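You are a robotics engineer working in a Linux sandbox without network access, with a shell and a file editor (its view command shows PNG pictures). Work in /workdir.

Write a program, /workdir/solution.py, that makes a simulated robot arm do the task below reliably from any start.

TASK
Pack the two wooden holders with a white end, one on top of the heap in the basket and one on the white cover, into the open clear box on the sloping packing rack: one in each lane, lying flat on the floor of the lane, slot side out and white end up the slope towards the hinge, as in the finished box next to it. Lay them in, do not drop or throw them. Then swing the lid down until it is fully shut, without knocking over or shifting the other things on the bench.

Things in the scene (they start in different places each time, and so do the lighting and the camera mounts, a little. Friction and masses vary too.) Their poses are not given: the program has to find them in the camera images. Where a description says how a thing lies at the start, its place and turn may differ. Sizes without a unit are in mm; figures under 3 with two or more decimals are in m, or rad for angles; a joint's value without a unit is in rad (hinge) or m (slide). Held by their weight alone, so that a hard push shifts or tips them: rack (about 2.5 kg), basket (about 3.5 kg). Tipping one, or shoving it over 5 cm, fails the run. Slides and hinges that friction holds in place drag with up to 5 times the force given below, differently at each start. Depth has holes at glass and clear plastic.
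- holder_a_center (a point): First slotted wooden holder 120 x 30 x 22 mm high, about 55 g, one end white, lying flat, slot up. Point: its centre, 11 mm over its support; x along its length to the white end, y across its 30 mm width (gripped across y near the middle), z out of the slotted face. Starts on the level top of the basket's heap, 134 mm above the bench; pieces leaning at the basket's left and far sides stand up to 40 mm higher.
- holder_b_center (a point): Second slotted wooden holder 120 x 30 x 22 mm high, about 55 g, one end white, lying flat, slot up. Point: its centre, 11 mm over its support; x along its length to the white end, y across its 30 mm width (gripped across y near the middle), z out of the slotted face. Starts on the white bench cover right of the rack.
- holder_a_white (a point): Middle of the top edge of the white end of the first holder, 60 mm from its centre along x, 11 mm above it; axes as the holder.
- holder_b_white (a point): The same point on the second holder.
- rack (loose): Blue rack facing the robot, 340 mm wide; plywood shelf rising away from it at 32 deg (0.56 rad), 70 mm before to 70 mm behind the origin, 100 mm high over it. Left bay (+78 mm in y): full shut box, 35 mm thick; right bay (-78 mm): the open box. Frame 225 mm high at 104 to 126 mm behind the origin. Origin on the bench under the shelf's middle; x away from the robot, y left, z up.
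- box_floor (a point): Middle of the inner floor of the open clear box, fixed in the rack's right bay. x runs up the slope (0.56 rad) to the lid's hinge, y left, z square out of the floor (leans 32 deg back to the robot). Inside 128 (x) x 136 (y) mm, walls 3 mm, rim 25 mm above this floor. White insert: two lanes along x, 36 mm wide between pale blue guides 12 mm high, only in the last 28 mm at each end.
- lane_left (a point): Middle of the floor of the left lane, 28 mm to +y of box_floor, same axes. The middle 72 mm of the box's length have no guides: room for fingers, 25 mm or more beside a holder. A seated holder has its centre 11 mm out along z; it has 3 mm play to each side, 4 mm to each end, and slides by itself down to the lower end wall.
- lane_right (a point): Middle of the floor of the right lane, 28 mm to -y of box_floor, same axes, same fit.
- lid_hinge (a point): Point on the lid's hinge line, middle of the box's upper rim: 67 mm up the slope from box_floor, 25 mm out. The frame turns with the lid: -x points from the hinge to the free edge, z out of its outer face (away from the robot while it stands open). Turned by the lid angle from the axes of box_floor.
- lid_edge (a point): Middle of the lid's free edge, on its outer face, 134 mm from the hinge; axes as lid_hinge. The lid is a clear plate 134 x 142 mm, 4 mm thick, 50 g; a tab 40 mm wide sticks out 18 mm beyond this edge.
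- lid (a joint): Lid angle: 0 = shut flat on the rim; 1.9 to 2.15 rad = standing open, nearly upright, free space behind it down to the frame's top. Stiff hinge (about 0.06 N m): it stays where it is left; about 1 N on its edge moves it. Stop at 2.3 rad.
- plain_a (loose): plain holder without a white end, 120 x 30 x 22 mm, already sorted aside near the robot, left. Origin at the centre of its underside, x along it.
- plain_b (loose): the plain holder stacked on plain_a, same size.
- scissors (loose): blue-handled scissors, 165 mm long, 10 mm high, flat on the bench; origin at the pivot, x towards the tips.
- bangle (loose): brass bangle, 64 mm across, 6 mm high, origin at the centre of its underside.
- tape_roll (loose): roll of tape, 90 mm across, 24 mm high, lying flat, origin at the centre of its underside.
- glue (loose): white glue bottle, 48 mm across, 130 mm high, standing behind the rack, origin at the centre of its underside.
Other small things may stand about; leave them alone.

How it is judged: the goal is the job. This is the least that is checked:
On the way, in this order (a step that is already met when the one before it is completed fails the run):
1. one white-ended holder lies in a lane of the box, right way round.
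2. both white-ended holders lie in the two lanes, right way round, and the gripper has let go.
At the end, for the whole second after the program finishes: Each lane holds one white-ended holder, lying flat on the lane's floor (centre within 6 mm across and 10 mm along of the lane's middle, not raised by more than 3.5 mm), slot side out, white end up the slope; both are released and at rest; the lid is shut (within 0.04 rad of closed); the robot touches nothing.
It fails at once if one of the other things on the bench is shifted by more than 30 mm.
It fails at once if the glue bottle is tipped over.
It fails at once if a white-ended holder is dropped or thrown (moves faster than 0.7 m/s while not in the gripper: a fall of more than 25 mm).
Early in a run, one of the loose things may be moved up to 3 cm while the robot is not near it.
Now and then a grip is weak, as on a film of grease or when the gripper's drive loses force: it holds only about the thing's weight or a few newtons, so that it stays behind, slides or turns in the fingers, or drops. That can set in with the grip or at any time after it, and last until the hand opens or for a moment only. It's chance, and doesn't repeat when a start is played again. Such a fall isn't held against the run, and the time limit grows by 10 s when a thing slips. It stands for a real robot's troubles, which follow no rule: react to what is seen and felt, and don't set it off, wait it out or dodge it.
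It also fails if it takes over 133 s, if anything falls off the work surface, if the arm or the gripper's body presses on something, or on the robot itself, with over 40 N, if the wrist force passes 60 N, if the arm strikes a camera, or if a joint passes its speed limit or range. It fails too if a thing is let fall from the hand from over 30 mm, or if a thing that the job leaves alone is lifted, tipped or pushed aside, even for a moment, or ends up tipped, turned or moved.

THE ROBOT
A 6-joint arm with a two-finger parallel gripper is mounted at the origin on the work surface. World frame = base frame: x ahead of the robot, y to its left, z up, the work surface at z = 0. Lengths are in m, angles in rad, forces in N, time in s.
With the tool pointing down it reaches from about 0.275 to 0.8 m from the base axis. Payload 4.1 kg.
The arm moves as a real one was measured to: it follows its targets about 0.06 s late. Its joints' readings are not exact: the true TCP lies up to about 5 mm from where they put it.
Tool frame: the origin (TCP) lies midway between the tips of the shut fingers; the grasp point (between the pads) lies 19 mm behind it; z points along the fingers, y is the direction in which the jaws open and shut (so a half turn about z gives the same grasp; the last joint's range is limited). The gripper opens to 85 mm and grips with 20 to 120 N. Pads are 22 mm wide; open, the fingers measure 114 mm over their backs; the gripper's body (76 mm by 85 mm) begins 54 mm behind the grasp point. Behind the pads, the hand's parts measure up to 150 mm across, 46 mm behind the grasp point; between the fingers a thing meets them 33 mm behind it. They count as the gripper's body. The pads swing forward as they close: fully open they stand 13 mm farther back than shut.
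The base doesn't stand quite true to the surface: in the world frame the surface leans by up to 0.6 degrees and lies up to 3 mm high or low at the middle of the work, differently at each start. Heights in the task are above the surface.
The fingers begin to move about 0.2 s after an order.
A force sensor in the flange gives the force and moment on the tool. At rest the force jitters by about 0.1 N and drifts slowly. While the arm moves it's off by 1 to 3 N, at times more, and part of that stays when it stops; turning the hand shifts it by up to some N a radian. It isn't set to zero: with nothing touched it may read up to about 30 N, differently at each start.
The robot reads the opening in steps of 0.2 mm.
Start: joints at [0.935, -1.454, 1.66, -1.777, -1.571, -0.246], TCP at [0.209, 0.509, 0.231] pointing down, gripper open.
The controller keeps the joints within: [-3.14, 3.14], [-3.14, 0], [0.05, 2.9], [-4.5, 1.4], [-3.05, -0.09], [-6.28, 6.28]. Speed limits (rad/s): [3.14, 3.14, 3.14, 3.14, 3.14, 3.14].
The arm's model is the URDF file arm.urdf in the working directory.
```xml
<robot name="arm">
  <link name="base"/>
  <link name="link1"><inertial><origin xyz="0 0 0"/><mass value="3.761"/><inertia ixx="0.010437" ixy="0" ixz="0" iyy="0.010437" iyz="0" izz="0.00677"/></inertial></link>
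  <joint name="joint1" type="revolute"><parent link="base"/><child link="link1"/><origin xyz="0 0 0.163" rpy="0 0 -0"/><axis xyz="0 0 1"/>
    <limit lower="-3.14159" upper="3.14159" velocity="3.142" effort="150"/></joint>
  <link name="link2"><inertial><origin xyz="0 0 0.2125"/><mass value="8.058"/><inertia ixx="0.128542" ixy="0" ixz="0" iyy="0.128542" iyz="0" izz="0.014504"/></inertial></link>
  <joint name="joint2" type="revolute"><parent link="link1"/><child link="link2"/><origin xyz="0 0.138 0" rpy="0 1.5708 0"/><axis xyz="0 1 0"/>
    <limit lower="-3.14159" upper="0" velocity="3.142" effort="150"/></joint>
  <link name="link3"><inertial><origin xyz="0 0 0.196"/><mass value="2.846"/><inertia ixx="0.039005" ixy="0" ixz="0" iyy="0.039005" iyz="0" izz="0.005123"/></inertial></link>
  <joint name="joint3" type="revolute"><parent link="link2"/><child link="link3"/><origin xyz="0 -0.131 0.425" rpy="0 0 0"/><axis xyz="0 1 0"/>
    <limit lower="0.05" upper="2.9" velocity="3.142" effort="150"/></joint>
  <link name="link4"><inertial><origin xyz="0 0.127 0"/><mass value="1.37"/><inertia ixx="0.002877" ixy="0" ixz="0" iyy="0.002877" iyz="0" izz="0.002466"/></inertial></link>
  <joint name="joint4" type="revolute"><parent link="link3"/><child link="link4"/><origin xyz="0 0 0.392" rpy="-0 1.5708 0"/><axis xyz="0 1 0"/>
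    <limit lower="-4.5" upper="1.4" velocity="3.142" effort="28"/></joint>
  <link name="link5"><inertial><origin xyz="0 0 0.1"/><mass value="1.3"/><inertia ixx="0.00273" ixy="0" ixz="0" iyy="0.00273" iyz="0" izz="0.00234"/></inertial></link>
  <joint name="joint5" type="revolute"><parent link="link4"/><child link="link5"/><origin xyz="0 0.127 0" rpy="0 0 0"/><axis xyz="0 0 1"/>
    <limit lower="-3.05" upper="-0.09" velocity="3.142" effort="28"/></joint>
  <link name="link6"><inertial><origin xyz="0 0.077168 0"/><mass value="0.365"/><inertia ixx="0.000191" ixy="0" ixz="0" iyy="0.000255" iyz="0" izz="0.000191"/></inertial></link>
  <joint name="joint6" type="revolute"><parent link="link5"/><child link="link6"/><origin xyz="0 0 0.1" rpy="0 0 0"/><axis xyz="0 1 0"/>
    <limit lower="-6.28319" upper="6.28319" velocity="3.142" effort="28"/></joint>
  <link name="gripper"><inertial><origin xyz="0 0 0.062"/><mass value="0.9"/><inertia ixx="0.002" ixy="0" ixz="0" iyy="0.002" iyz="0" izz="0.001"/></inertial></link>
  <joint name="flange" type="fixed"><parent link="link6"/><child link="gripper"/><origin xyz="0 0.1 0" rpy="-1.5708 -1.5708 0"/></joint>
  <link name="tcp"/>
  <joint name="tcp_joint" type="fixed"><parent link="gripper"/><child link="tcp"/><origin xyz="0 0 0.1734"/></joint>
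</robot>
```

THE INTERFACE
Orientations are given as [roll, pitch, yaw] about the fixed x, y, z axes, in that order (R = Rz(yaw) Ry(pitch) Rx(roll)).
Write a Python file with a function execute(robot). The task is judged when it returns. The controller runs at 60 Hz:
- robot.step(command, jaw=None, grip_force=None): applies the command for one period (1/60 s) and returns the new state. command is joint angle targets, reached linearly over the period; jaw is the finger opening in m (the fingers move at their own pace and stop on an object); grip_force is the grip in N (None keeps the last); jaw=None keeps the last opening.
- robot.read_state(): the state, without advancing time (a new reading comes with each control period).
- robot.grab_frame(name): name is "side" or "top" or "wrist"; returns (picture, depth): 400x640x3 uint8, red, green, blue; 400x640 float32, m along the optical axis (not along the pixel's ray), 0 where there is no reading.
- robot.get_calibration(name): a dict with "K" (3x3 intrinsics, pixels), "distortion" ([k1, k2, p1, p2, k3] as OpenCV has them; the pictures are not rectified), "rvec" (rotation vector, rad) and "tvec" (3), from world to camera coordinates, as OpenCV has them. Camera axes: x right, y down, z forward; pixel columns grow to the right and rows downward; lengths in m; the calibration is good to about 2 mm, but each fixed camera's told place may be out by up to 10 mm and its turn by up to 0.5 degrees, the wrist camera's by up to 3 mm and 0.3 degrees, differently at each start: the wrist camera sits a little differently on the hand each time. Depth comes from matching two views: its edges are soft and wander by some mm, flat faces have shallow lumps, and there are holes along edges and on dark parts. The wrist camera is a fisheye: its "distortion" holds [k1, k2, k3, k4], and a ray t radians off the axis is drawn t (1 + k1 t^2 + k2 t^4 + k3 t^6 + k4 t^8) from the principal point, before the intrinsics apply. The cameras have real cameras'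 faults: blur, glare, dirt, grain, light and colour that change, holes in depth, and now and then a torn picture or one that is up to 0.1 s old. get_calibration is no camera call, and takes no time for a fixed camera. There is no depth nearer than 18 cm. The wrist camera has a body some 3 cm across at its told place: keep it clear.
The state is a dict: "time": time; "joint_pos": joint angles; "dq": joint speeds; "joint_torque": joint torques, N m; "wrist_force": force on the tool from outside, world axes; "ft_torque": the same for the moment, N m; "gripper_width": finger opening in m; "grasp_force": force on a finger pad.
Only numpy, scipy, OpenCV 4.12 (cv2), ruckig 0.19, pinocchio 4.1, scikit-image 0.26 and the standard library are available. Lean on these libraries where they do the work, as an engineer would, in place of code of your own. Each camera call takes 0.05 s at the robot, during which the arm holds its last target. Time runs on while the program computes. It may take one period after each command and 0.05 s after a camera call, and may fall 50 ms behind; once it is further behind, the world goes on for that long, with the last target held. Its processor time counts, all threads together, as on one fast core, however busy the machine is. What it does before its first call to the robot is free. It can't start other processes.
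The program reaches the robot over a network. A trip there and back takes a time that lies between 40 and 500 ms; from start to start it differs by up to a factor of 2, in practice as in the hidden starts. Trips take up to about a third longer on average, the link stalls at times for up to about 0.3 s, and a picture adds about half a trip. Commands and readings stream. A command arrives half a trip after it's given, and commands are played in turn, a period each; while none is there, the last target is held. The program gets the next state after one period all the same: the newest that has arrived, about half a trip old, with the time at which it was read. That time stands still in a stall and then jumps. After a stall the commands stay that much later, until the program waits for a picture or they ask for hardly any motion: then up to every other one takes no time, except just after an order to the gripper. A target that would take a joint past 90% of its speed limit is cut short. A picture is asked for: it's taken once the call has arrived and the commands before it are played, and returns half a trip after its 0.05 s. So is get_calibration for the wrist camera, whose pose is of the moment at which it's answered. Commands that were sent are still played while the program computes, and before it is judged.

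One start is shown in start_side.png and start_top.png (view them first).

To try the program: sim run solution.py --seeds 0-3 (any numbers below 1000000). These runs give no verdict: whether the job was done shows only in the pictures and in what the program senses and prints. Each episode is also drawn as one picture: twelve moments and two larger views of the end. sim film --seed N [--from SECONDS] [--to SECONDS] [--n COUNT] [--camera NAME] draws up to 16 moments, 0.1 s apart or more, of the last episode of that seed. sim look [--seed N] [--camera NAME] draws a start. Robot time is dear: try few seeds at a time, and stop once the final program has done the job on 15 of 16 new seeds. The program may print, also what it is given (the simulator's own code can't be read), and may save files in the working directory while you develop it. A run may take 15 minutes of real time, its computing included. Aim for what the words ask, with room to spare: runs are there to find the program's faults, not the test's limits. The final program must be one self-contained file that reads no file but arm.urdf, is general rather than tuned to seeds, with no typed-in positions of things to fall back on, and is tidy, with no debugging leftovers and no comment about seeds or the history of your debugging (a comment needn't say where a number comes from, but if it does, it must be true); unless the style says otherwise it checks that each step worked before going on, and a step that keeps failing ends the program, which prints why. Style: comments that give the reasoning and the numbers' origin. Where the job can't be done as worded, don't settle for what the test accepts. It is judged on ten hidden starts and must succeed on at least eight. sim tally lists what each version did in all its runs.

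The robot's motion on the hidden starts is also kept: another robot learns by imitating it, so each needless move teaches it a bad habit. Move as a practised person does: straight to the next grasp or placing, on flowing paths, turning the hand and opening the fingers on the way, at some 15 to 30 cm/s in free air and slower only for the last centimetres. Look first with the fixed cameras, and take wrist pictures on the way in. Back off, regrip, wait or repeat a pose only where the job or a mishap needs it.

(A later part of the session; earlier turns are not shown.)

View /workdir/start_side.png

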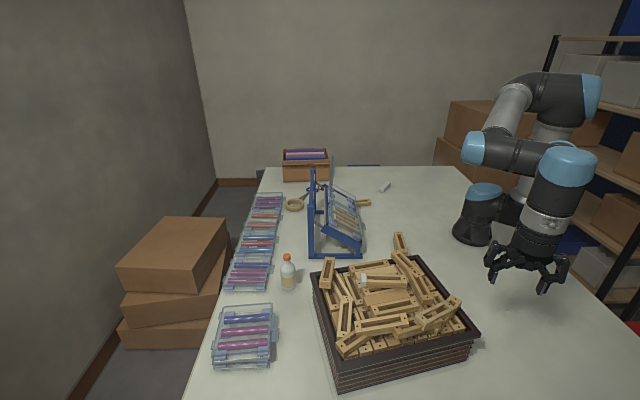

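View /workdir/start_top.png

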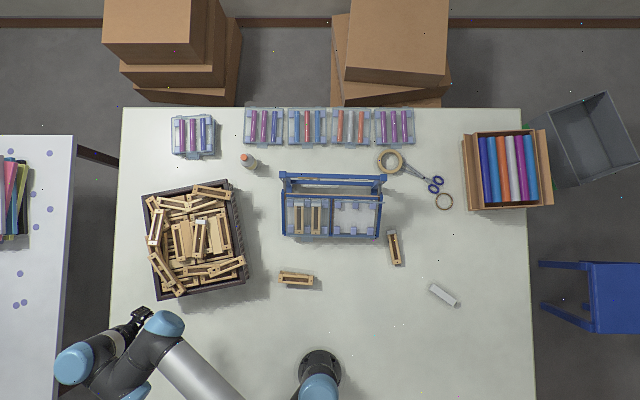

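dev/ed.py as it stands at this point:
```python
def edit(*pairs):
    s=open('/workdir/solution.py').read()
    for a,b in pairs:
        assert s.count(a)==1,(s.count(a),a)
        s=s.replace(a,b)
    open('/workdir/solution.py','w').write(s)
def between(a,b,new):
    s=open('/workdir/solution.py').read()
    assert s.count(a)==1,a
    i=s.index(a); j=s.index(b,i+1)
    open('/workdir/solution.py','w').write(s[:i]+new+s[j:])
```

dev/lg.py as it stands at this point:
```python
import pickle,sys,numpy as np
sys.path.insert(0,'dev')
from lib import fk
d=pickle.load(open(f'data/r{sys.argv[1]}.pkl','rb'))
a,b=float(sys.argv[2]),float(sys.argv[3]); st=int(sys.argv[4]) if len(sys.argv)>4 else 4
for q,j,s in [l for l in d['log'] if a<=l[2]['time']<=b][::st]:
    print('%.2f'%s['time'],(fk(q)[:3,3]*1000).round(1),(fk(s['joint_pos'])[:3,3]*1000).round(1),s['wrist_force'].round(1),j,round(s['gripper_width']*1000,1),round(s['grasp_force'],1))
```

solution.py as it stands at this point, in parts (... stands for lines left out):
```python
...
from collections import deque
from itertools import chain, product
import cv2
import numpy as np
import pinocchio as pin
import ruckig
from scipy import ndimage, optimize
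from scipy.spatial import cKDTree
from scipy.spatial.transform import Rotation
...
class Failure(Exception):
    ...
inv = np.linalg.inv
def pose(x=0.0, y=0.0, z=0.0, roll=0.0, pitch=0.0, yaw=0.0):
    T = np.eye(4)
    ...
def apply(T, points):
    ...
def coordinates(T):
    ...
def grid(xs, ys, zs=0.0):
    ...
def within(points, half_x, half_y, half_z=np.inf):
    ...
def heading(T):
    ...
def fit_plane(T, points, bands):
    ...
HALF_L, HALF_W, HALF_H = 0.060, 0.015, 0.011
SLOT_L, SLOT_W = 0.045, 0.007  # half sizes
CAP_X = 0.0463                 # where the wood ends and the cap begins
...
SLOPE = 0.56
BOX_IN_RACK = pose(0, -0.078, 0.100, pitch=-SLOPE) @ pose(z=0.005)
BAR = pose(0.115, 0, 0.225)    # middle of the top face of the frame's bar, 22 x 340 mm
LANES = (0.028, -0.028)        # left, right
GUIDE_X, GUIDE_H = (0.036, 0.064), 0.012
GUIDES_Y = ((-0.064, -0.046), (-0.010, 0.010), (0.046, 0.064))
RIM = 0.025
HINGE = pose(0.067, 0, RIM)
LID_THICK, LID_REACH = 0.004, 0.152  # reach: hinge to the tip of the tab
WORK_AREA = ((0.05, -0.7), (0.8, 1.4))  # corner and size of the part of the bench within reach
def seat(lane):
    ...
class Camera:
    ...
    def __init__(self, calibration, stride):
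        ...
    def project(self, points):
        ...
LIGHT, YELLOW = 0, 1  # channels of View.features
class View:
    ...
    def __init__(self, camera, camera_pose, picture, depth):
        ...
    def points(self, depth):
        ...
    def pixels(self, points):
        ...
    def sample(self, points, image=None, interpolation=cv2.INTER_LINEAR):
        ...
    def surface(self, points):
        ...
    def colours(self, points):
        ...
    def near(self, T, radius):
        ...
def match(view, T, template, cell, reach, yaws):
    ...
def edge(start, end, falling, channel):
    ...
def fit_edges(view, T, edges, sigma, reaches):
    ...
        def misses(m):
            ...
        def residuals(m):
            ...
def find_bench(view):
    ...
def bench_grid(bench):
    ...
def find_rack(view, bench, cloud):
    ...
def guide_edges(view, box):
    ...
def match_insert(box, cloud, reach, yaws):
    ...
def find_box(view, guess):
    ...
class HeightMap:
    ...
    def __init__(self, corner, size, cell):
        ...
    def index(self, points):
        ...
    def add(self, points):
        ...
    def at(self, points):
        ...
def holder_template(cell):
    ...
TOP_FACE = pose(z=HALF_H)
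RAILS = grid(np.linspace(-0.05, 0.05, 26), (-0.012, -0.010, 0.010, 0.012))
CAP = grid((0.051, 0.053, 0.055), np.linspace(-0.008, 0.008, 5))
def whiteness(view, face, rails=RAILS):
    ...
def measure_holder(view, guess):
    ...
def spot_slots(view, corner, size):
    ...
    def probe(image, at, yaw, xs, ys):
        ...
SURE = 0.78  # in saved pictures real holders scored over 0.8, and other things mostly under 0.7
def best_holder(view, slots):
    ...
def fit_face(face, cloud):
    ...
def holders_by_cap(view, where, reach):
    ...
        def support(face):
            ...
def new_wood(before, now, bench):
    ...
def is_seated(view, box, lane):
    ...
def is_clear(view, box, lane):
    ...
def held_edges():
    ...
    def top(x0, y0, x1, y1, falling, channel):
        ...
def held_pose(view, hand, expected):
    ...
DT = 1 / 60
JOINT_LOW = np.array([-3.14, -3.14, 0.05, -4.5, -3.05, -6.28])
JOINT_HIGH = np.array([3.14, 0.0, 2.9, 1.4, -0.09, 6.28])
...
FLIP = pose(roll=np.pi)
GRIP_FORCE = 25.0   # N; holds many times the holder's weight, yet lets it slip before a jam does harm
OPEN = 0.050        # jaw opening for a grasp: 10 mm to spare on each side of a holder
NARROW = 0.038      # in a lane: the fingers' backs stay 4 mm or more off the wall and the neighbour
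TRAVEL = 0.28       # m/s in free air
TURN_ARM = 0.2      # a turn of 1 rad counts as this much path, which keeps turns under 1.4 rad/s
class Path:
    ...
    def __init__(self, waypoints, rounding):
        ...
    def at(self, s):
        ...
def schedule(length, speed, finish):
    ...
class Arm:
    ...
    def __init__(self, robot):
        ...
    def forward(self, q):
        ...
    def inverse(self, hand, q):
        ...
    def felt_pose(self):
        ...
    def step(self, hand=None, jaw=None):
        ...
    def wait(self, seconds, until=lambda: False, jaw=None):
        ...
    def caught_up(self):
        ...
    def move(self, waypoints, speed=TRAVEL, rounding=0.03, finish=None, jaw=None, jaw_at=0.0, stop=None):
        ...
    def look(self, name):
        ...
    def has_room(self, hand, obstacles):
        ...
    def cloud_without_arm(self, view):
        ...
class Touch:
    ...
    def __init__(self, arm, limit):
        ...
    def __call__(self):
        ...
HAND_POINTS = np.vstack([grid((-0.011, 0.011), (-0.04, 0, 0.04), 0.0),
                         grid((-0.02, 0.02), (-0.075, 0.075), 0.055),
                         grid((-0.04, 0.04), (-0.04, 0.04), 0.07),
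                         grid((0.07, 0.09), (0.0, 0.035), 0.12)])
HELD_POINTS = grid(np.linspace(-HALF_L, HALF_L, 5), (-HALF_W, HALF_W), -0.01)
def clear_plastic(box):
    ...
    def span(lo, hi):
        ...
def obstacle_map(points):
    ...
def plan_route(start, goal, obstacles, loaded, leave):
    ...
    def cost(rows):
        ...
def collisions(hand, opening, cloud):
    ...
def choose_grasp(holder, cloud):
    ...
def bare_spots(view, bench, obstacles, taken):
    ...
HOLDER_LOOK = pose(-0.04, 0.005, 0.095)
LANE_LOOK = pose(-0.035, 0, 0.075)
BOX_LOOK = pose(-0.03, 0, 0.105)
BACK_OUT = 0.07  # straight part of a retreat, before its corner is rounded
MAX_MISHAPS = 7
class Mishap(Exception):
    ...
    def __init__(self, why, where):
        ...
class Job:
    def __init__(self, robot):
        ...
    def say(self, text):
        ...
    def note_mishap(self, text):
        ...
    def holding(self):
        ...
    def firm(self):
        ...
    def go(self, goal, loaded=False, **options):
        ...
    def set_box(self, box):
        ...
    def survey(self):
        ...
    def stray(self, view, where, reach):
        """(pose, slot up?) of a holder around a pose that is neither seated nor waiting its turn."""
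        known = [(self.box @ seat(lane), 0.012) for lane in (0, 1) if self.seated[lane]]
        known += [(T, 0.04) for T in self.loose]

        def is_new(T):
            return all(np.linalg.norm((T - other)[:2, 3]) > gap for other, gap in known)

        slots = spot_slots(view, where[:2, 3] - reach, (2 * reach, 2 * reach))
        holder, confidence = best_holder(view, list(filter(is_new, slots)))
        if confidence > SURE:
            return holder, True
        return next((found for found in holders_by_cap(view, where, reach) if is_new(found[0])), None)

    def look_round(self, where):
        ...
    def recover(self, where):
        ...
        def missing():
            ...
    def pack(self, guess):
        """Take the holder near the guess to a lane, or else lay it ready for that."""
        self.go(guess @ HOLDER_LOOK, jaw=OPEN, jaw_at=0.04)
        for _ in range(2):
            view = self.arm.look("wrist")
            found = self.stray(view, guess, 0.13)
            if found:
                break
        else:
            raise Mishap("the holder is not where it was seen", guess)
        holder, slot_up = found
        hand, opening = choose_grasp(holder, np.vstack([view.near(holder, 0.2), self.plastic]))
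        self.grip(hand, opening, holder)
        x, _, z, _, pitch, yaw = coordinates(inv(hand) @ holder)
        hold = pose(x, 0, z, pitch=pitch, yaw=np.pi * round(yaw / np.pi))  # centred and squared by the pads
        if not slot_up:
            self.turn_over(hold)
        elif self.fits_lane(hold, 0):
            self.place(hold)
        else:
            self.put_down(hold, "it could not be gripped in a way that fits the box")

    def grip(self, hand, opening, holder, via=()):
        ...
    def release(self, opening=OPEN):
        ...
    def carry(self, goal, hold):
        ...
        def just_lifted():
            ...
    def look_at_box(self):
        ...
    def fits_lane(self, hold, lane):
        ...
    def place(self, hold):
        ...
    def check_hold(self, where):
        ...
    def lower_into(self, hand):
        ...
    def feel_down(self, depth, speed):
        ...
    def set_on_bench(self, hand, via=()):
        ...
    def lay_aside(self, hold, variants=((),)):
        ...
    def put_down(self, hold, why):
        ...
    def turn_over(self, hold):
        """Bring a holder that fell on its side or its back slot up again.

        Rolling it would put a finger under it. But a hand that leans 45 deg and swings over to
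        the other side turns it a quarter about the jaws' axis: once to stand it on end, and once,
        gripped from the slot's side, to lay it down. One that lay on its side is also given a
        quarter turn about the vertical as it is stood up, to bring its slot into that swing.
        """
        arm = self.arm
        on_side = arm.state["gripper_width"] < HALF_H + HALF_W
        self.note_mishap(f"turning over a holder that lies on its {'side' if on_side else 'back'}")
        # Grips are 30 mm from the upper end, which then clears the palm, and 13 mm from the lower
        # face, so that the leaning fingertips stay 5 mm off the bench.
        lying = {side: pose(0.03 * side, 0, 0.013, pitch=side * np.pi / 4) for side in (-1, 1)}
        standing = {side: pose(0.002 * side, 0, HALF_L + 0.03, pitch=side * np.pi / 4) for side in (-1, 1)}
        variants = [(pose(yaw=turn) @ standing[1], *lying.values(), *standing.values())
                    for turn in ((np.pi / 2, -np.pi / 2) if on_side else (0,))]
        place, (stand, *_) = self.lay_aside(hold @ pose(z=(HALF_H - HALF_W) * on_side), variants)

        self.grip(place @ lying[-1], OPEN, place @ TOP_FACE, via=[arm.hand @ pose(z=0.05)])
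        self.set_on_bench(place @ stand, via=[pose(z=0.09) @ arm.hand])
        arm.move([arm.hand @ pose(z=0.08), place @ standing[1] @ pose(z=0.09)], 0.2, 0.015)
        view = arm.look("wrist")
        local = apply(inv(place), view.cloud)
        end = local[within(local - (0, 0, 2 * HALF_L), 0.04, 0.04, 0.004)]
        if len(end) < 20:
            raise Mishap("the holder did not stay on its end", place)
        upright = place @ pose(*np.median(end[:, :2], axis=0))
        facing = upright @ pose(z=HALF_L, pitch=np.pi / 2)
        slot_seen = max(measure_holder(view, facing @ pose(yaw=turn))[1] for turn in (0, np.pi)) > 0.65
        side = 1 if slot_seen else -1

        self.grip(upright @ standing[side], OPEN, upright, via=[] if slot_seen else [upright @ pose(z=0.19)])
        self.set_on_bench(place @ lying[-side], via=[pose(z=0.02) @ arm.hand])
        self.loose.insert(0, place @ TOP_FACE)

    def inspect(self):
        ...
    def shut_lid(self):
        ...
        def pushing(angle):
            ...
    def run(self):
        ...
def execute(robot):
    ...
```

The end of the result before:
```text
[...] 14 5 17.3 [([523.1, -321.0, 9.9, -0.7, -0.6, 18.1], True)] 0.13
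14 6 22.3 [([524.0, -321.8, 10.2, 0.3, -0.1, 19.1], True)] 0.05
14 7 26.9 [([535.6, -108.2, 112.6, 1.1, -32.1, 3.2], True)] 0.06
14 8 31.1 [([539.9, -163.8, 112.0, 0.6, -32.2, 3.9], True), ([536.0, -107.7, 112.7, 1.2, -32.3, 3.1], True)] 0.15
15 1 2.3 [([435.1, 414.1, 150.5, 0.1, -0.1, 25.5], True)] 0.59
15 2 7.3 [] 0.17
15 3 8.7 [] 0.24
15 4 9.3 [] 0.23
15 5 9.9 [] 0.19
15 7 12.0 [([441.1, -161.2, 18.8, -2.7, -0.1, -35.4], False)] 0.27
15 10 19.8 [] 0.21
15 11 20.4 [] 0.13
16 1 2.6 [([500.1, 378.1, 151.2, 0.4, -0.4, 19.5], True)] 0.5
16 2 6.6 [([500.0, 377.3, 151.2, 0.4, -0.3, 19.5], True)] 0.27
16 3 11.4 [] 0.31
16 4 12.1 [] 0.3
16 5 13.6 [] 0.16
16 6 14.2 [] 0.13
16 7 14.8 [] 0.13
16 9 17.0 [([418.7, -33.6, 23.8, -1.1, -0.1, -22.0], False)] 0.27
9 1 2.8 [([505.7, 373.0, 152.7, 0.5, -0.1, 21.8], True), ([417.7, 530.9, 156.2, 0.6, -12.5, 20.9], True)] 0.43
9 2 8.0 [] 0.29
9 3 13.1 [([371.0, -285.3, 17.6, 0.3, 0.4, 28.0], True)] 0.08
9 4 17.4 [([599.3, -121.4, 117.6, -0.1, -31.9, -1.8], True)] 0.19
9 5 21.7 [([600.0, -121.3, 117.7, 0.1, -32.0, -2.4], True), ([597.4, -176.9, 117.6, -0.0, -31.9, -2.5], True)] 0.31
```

```bash
cd /workdir; python3 - <<'E'
import sys; sys.path.insert(0,'dev')
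from ed import *
edit(('''        return next((found for found in holders_by_cap(view, where, reach) if is_new(found[0])), None)''',
'''        return min((found for found in holders_by_cap(view, where, reach) if is_new(found[0])), default=None,
                   key=lambda found: np.linalg.norm((found[0] - where)[:2, 3]))'''))
E
cat solution.py dev/rec.py dev/f_drop.py > dev/try.py; sim run dev/try.py --seeds 12-15 | grep -v "printed"
```

```text
seed 12: ran (36.5 s, 0.58 s of it while the program computed)
  peaks (forces smoothed over 0.04 s; joint_speed as a share of its limit): {'wrist_N': 22.1, 'joint_speed': 0.49}
     10.4 s  laid a holder in the left lane
    drop 2 2.11
     18.1 s  the grip was too weak to lift the holder
     26.4 s  laid a holder in the right lane
     34.8 s  lid shut: felt the rim -1.3 mm from where it was seen
    saved r18
seed 13: ran (49.08 s, 1.71 s of it while the program computed)
  peaks (forces smoothed over 0.04 s; joint_speed as a share of its limit): {'wrist_N': 20.74, 'joint_speed': 0.44}
     10.1 s  laid a holder in the left lane
    drop 2 2.12
     18.6 s  the holder slipped from the fingers
     39.0 s  laid a holder in the right lane
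     47.5 s  lid shut: felt the rim -1.7 mm from where it was seen
    saved r21
seed 14: ran (41.85 s, 0.72 s of it while the program computed)
  peaks (forces smoothed over 0.04 s; joint_speed as a share of its limit): {'wrist_N': 20.39, 'joint_speed': 0.54}
    drop 1 2.06
      9.0 s  the holder slipped from the fingers
     21.9 s  laid a holder in the left lane
     31.9 s  laid a holder in the right lane
     40.2 s  lid shut: felt the rim -0.7 mm from where it was seen
    saved r19
seed 15: ran (40.99 s, 0.64 s of it while the program computed)
  peaks (forces smoothed over 0.04 s; joint_speed as a share of its limit): {'wrist_N': 24.73, 'joint_speed': 0.45}
    drop 1 0.96
      8.2 s  the holder slipped from the fingers
     20.3 s  laid a holder in the left lane
     30.0 s  laid a holder in the right lane
     39.2 s  lid shut: felt the rim -1.9 mm from where it was seen
    saved r20
seed 12 drawn, picture: /workdir/pics/film_39_12.png
seed 13 drawn, picture: /workdir/pics/film_39_13.png
seed 14 drawn, picture: /workdir/pics/film_39_14.png
seed 15 drawn, picture: /workdir/pics/film_39_15.png
4 run
```

```bash
cd /workdir; cat > dev/mk_turn.py <<'E'
import sys
s=open('solution.py').read()
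mode=sys.argv[1]
s=s.replace("        if not slot_up:\n            self.turn_over","        self.spoil = not hasattr(self,'spoiled') and sum(self.seated)==1\n        if self.spoil: self.spoiled=1\n        if not slot_up or self.spoil:\n            self.turn_over")
s=s.replace("side = 1 if slot_seen else -1","print('slot',slot_seen,fmt(inv(place)@upright)); slot_seen=slot_seen and not self.spoil; side = 1 if slot_seen else -1")
if mode=='side': s=s.replace("-np.pi / 2) if on_side else","-np.pi / 2) if on_side or self.spoil else")
open('dev/try.py','w').write(s+open('dev/rec.py').read())
E
python3 dev/mk_turn.py back; sim run dev/try.py --seeds 18 | grep -v "printed";python3 dev/mk_turn.py side; sim run dev/try.py --seeds 19 | grep -v "printed"
```

```text
seed 18: ran (102.42 s, 0.78 s of it while the program computed)
  peaks (forces smoothed over 0.04 s; joint_speed as a share of its limit): {'wrist_N': 34.06, 'joint_speed': 0.47}
     11.1 s  laid a holder in the left lane
     15.9 s  turning over a holder that lies on its back
    slot True [5.8, 2.0, 0.0, 0.0, 0.0, 0.0]
     49.5 s  turning over a holder that lies on its back
    slot False [5.0, 1.7, 0.0, 0.0, 0.0, 0.0]
     91.7 s  laid a holder in the right lane
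    100.7 s  lid shut: felt the rim -1.9 mm from where it was seen
    saved r22
seed 18 drawn, picture: /workdir/pics/film_40_18.png
1 run
seed 19: ran (94.05 s, 0.75 s of it while the program computed)
  peaks (forces smoothed over 0.04 s; joint_speed as a share of its limit): {'wrist_N': 30.2, 'joint_speed': 0.48}
     10.6 s  laid a holder in the left lane
     15.1 s  turning over a holder that lies on its back
    slot False [8.9, 3.2, 0.0, 0.0, 0.0, 0.0]
     48.8 s  turning over a holder that lies on its side
    slot True [7.8, 7.0, 0.0, 0.0, 0.0, 0.0]
     84.0 s  laid a holder in the right lane
     92.3 s  lid shut: felt the rim -0.6 mm from where it was seen
    saved r23
seed 19 drawn, picture: /workdir/pics/film_41_19.png
1 run
```

```bash
cd /workdir; sim film --seed 19 --from 48 --to 78 --n 16 --camera side;  python3 dev/lg.py 23 48 78 30
```

View /workdir/pics/film_41_19.png

```text
picture: /workdir/pics/part_1_19.png
48.01 [ 438.6 -457.2   11.7] [ 438.4 -457.2   42.6] [-3.3 -7.2  3.6] 0.0 50.1 0.0
48.49 [ 438.6 -457.2   11.5] [ 438.5 -457.1   11.4] [-3.2 -5.8  4.5] None 50.1 0.0
49.01 [ 438.5 -457.2   25.2] [ 438.7 -457.3   11.7] [-2.8 -5.9  6. ] None 21.3 26.2
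49.48 [ 438.4 -457.7   82.9] [ 438.3 -457.    30.8] [-3.5 -5.7  1.2] None 21.3 26.0
49.99 [ 438.8 -458.2   85.8] [ 438.4 -457.7   83.2] [-4.4 -7.3  4.9] None 21.3 26.0
50.50 [ 439.2 -458.8   88.6] [ 438.8 -458.3   86. ] [-2.4 -7.1  4.1] None 21.3 26.0
51.01 [ 439.6 -459.4   91.4] [ 439.2 -458.9   88.8] [-1.1 -7.2  3.1] None 21.3 26.0
51.50 [ 440.  -459.9   93.9] [ 439.6 -459.4   91.6] [-0.8 -5.1  2.7] None 21.3 26.0
52.72 [ 440.  -460.    90.8] [ 440.  -460.    94.1] [-0.7 -4.6  3.4] None 21.3 26.0
53.23 [ 440.  -460.    47.8] [ 440.1 -460.2   84.1] [-0.8 -5.7  5.8] None 21.3 26.0
53.73 [ 440.  -460.    30.4] [ 440.  -460.    46.8] [-1.2 -5.5  4.8] None 21.3 26.0
54.23 [ 440.  -460.    13.8] [ 440.  -460.    28.5] [-0.7 -5.1  4.9] None 21.3 26.0
54.73 [ 440.  -460.    13.6] [ 440.  -459.9   13.7] [-0.6 -4.8  3.9] None 21.3 26.0
55.23 [ 440.  -460.    10.6] [ 440.  -460.    13.1] [-0.1 -5.5  4.5] None 21.3 26.0
55.69 [ 440.1 -460.1   11.3] [ 440.4 -460.5   11.4] [-2.7 -3.  20.4] None 21.3 28.0
56.23 [ 440.1 -460.1   13.2] [ 440.2 -460.2   11.8] [-0.8 -5.5  4.5] None 21.3 26.0
56.72 [ 426.5 -465.7   60.3] [ 440.  -460.    12.2] [-1.  -4.8  3.7] None 49.9 0.0
57.23 [ 387.8 -481.6   56.6] [ 429.2 -464.6   60.9] [-0.4 -5.4  6.3] None 50.1 0.0
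57.73 [ 402.9 -475.3   23. ] [ 389.4 -480.9   56.7] [-1.2 -5.8  5.1] None 50.1 0.0
58.23 [ 412.3 -471.5   12.8] [ 401.6 -475.7   24.3] [-1.9 -5.3  5.1] None 50.1 0.0
58.73 [ 412.3 -471.5   12.8] [ 412.3 -471.4   12.8] [-1.4 -5.4  5.9] None 36.7 0.0
59.23 [ 412.3 -471.5   44.5] [ 412.3 -471.5   12.9] [-1.  -5.5  6.6] None 21.3 29.6
59.73 [ 414.8 -470.2  105.3] [ 412.2 -471.3   55.1] [-1.6 -5.4  5.8] None 21.3 29.6
60.23 [ 420.9 -467.2  111.4] [ 415.4 -470.   106. ] [-1.9 -5.7  4.9] None 21.3 29.5
60.73 [ 426.9 -464.2  117.4] [ 421.5 -466.9  112. ] [-1.  -5.6  5.5] None 21.3 29.5
61.22 [ 432.9 -461.3  123.5] [ 427.4 -464.   117.9] [-1.5 -3.8  4.2] None 21.3 29.5
61.71 [ 438.7 -458.4  129.3] [ 431.8 -462.5  122.6] [-2.3 -5.   4.2] None 21.3 29.5
62.21 [ 439.3 -458.1  121.7] [ 437.8 -458.8  128.1] [-3.1 -4.4  2.4] None 21.3 29.5
62.72 [ 439.3 -458.1  101.7] [ 439.2 -458.1  124.2] [-3.  -4.8  3.5] None 21.3 29.5
63.23 [ 439.3 -458.1   95.8] [ 439.2 -458.1  103.5] [-3.7 -4.3  3.2] None 21.3 29.5
63.73 [ 439.3 -458.1   94.8] [ 439.2 -458.1   95.7] [-2.5 -4.2  4.3] None 21.3 29.5
64.21 [ 439.3 -458.1   91.8] [ 439.2 -458.1   94.5] [-2.1 -4.2  3.8] None 21.3 29.5
64.72 [ 439.3 -458.1   88.8] [ 439.2 -458.1   91.4] [-2.5 -4.5  3.2] None 21.3 29.5
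65.23 [ 439.3 -458.1   85.8] [ 439.4 -458.3   88.9] [-2.8 -3.6  8.6] None 21.3 30.0
65.72 [ 439.4 -458.4   88.9] [ 439.8 -459.1   88.6] [-4.1 -1.5 22.3] 0.05 21.3 31.4
66.22 [ 428.1 -431.1  118.3] [ 439.4 -458.4   88.9] [-1.9 -4.   4.3] None 39.7 0.0
66.70 [ 433.4 -411.5  146.9] [ 426.1 -426.3  123.5] [-2.  -5.3  3.9] None 50.1 0.0
67.23 [ 458.8 -420.3  149.4] [ 436.2 -412.4  147.1] [-2.3 -4.6  6. ] None 50.1 0.0
67.72 [ 484.2 -429.2  151.9] [ 461.3 -421.1  149.5] [-3.1 -4.4  3.8] None 50.1 0.0
68.23 [ 500.7 -434.9  153.5] [ 487.2 -430.1  152.1] [-0.2 -4.5  3. ] None 50.1 0.0
69.32 [ 482.  -435.6  128.6] [ 500.7 -434.9  153.4] [-1.7 -5.5  3.6] None 50.1 0.0
69.80 [ 447.6 -449.3   91.1] [ 478.5 -436.8  124.6] [-1.9 -4.4  4.9] None 50.1 0.0
70.31 [ 446.4 -449.8   89.8] [ 446.8 -449.5   90.3] [-0.4 -5.   3.6] None 50.1 0.0
70.83 [ 446.2 -449.9   97. ] [ 446.4 -449.8   89.9] [-0.9 -5.   4.7] None 28.8 25.0
71.33 [ 437.4 -455.5   94.8] [ 445.9 -449.9  101.7] [-1.1 -5.1  3.7] None 28.8 25.0
71.69 [ 426.8 -462.2   77. ] [ 438.9 -454.5   97.2] [-1.2 -5.4  3.1] None 28.8 25.0
72.29 [ 416.2 -469.    59.3] [ 430.8 -459.7   83. ] [ 1.1 -5.6  3.8] None 28.8 24.9
72.82 [ 412.3 -471.5   51.3] [ 419.3 -467.    64.4] [-1.7 -4.5  4.7] None 28.8 25.0
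73.33 [ 412.3 -471.5   31.4] [ 412.  -471.5   52.5] [-1.  -5.8  4.4] None 28.8 24.9
73.81 [ 412.3 -471.5   18.8] [ 412.3 -471.4   36.2] [-1.6 -5.5  5.8] None 28.8 24.9
74.33 [ 412.4 -471.5   19.3] [ 412.8 -472.    20. ] [-3.5 -4.4 22. ] None 28.8 26.6
74.83 [ 412.2 -471.8   20.4] [ 412.7 -471.9   20.5] [-0.9 -5.3  9.4] None 28.8 25.4
75.31 [ 374.9 -486.2   73.5] [ 410.7 -472.2   21.9] [-0.1 -5.4  3.9] 0.05 50.1 0.0
75.82 [ 398.4 -472.2  102.9] [ 374.6 -486.5   73.6] [-3.1 -5.5  5.4] 0.05 50.1 0.0
76.90 [ 402.2 -470.4  104.7] [ 401.2 -470.7  105.8] [-1.2 -4.9  4.2] None 50.1 0.0
77.42 [ 439.  -460.    37.3] [ 405.5 -469.7  101.1] [-2.4 -5.4  5.2] None 50.1 0.0
77.92 [ 439.4 -459.9    3.4] [ 439.1 -459.8   27.8] [-0.7 -5.1  3. ] 0.0 50.1 0.0
```

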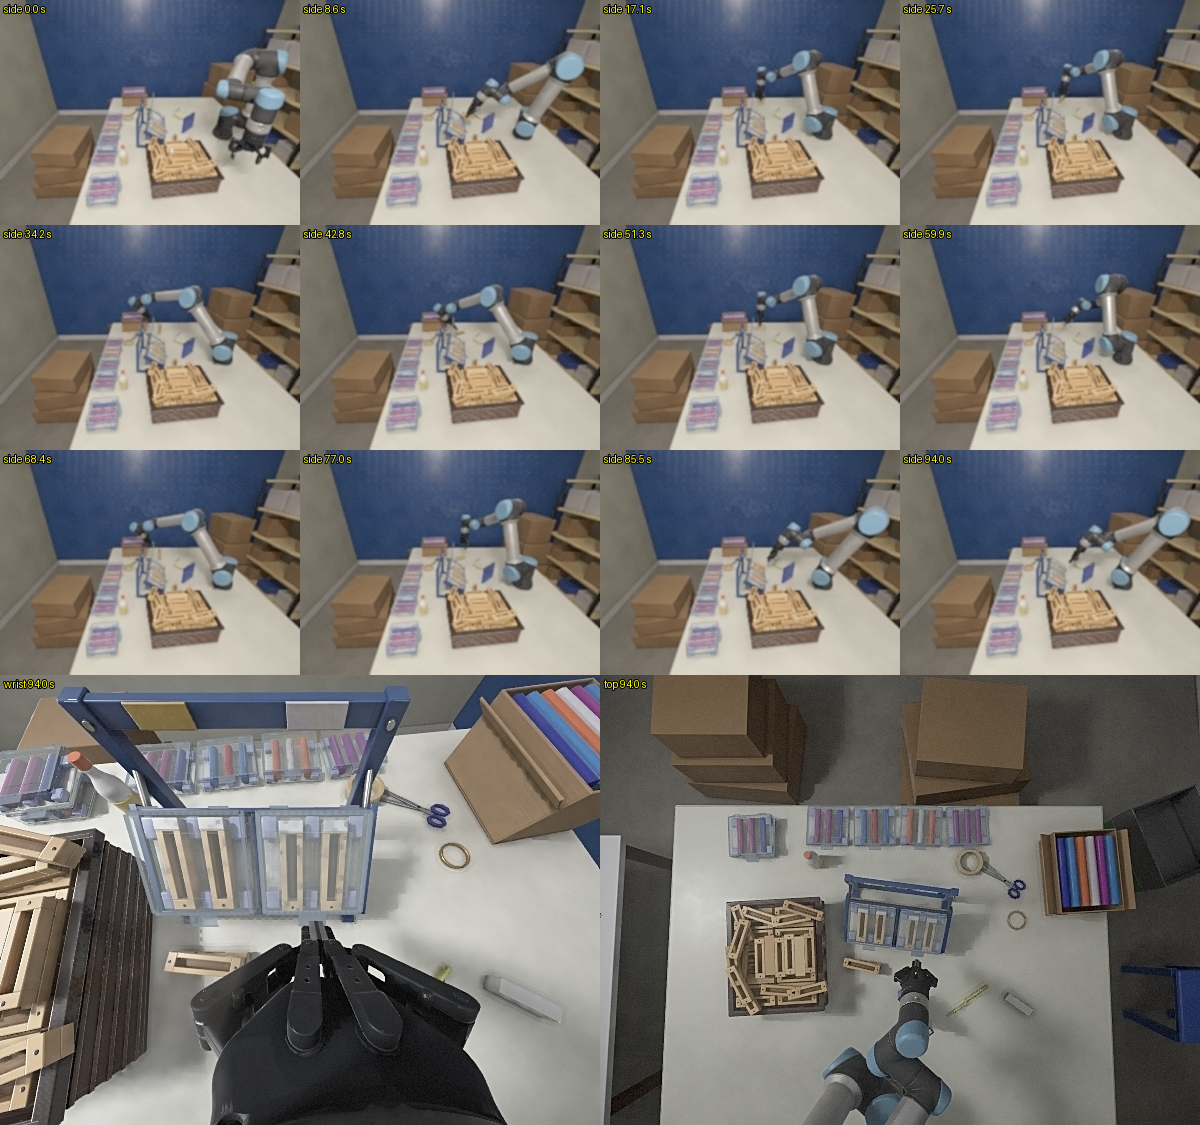

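```bash
cd /workdir; cat > dev/t10.py <<'E'
exec(open('dev/rp.py').read())
for r in (22,23):
    d,V=load(r)
    for v in V:
        if v.name=='wrist' and abs(coordinates(v.hand)[4]-np.pi/4)<.01:
            place=v.hand@inv(pose(.002,0,.09,pitch=np.pi/4)@pose(z=.09))
            steps=cv2.morphologyEx(cv2.medianBlur(v.depth,3),cv2.MORPH_GRADIENT,np.ones((3,3)))
            L=apply(inv(place),v.points(np.where(steps<.005,v.depth,0)))
            e=L[within(L-(0,0,.12),.04,.04,.004)]; b=L[within(L-(0,0,.11),.04,.04,.02)]
            m=max((measure_holder(v,place@pose(*np.median(e[:,:2],0))@pose(z=.06,pitch=np.pi/2)@pose(yaw=t)) for t in (0,np.pi)),key=lambda x:x[1])
            print(r,len(e),(np.percentile(e,[2,50,98],axis=0).T*1000).round(1).tolist(),'front',np.percentile(b[:,0],90).round(4),fmt(inv(place)@m[0])[:3],round(m[1],2))
E
python3 dev/t10.py
```

```text
22 83 [[-2.5, 7.0, 8.5], [-10.7, 2.2, 12.9], [116.0, 119.5, 121.7]] front 0.0084 [-3.0, 0.9, 60.9] 0.94
22 93 [[-2.8, 6.8, 8.4], [-10.2, 2.3, 14.4], [116.0, 119.5, 121.6]] front 0.0082 [-3.4, 1.0, 60.8] 0.38
23 67 [[-3.4, 13.5, 15.5], [-5.6, 4.2, 10.2], [116.1, 119.8, 121.0]] front 0.0159 [13.5, 4.2, 60.0] 0.0
23 72 [[-0.6, 9.9, 11.8], [-4.9, 8.5, 17.4], [116.2, 119.4, 121.3]] front 0.0116 [0.3, 5.5, 60.8] 0.93
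```

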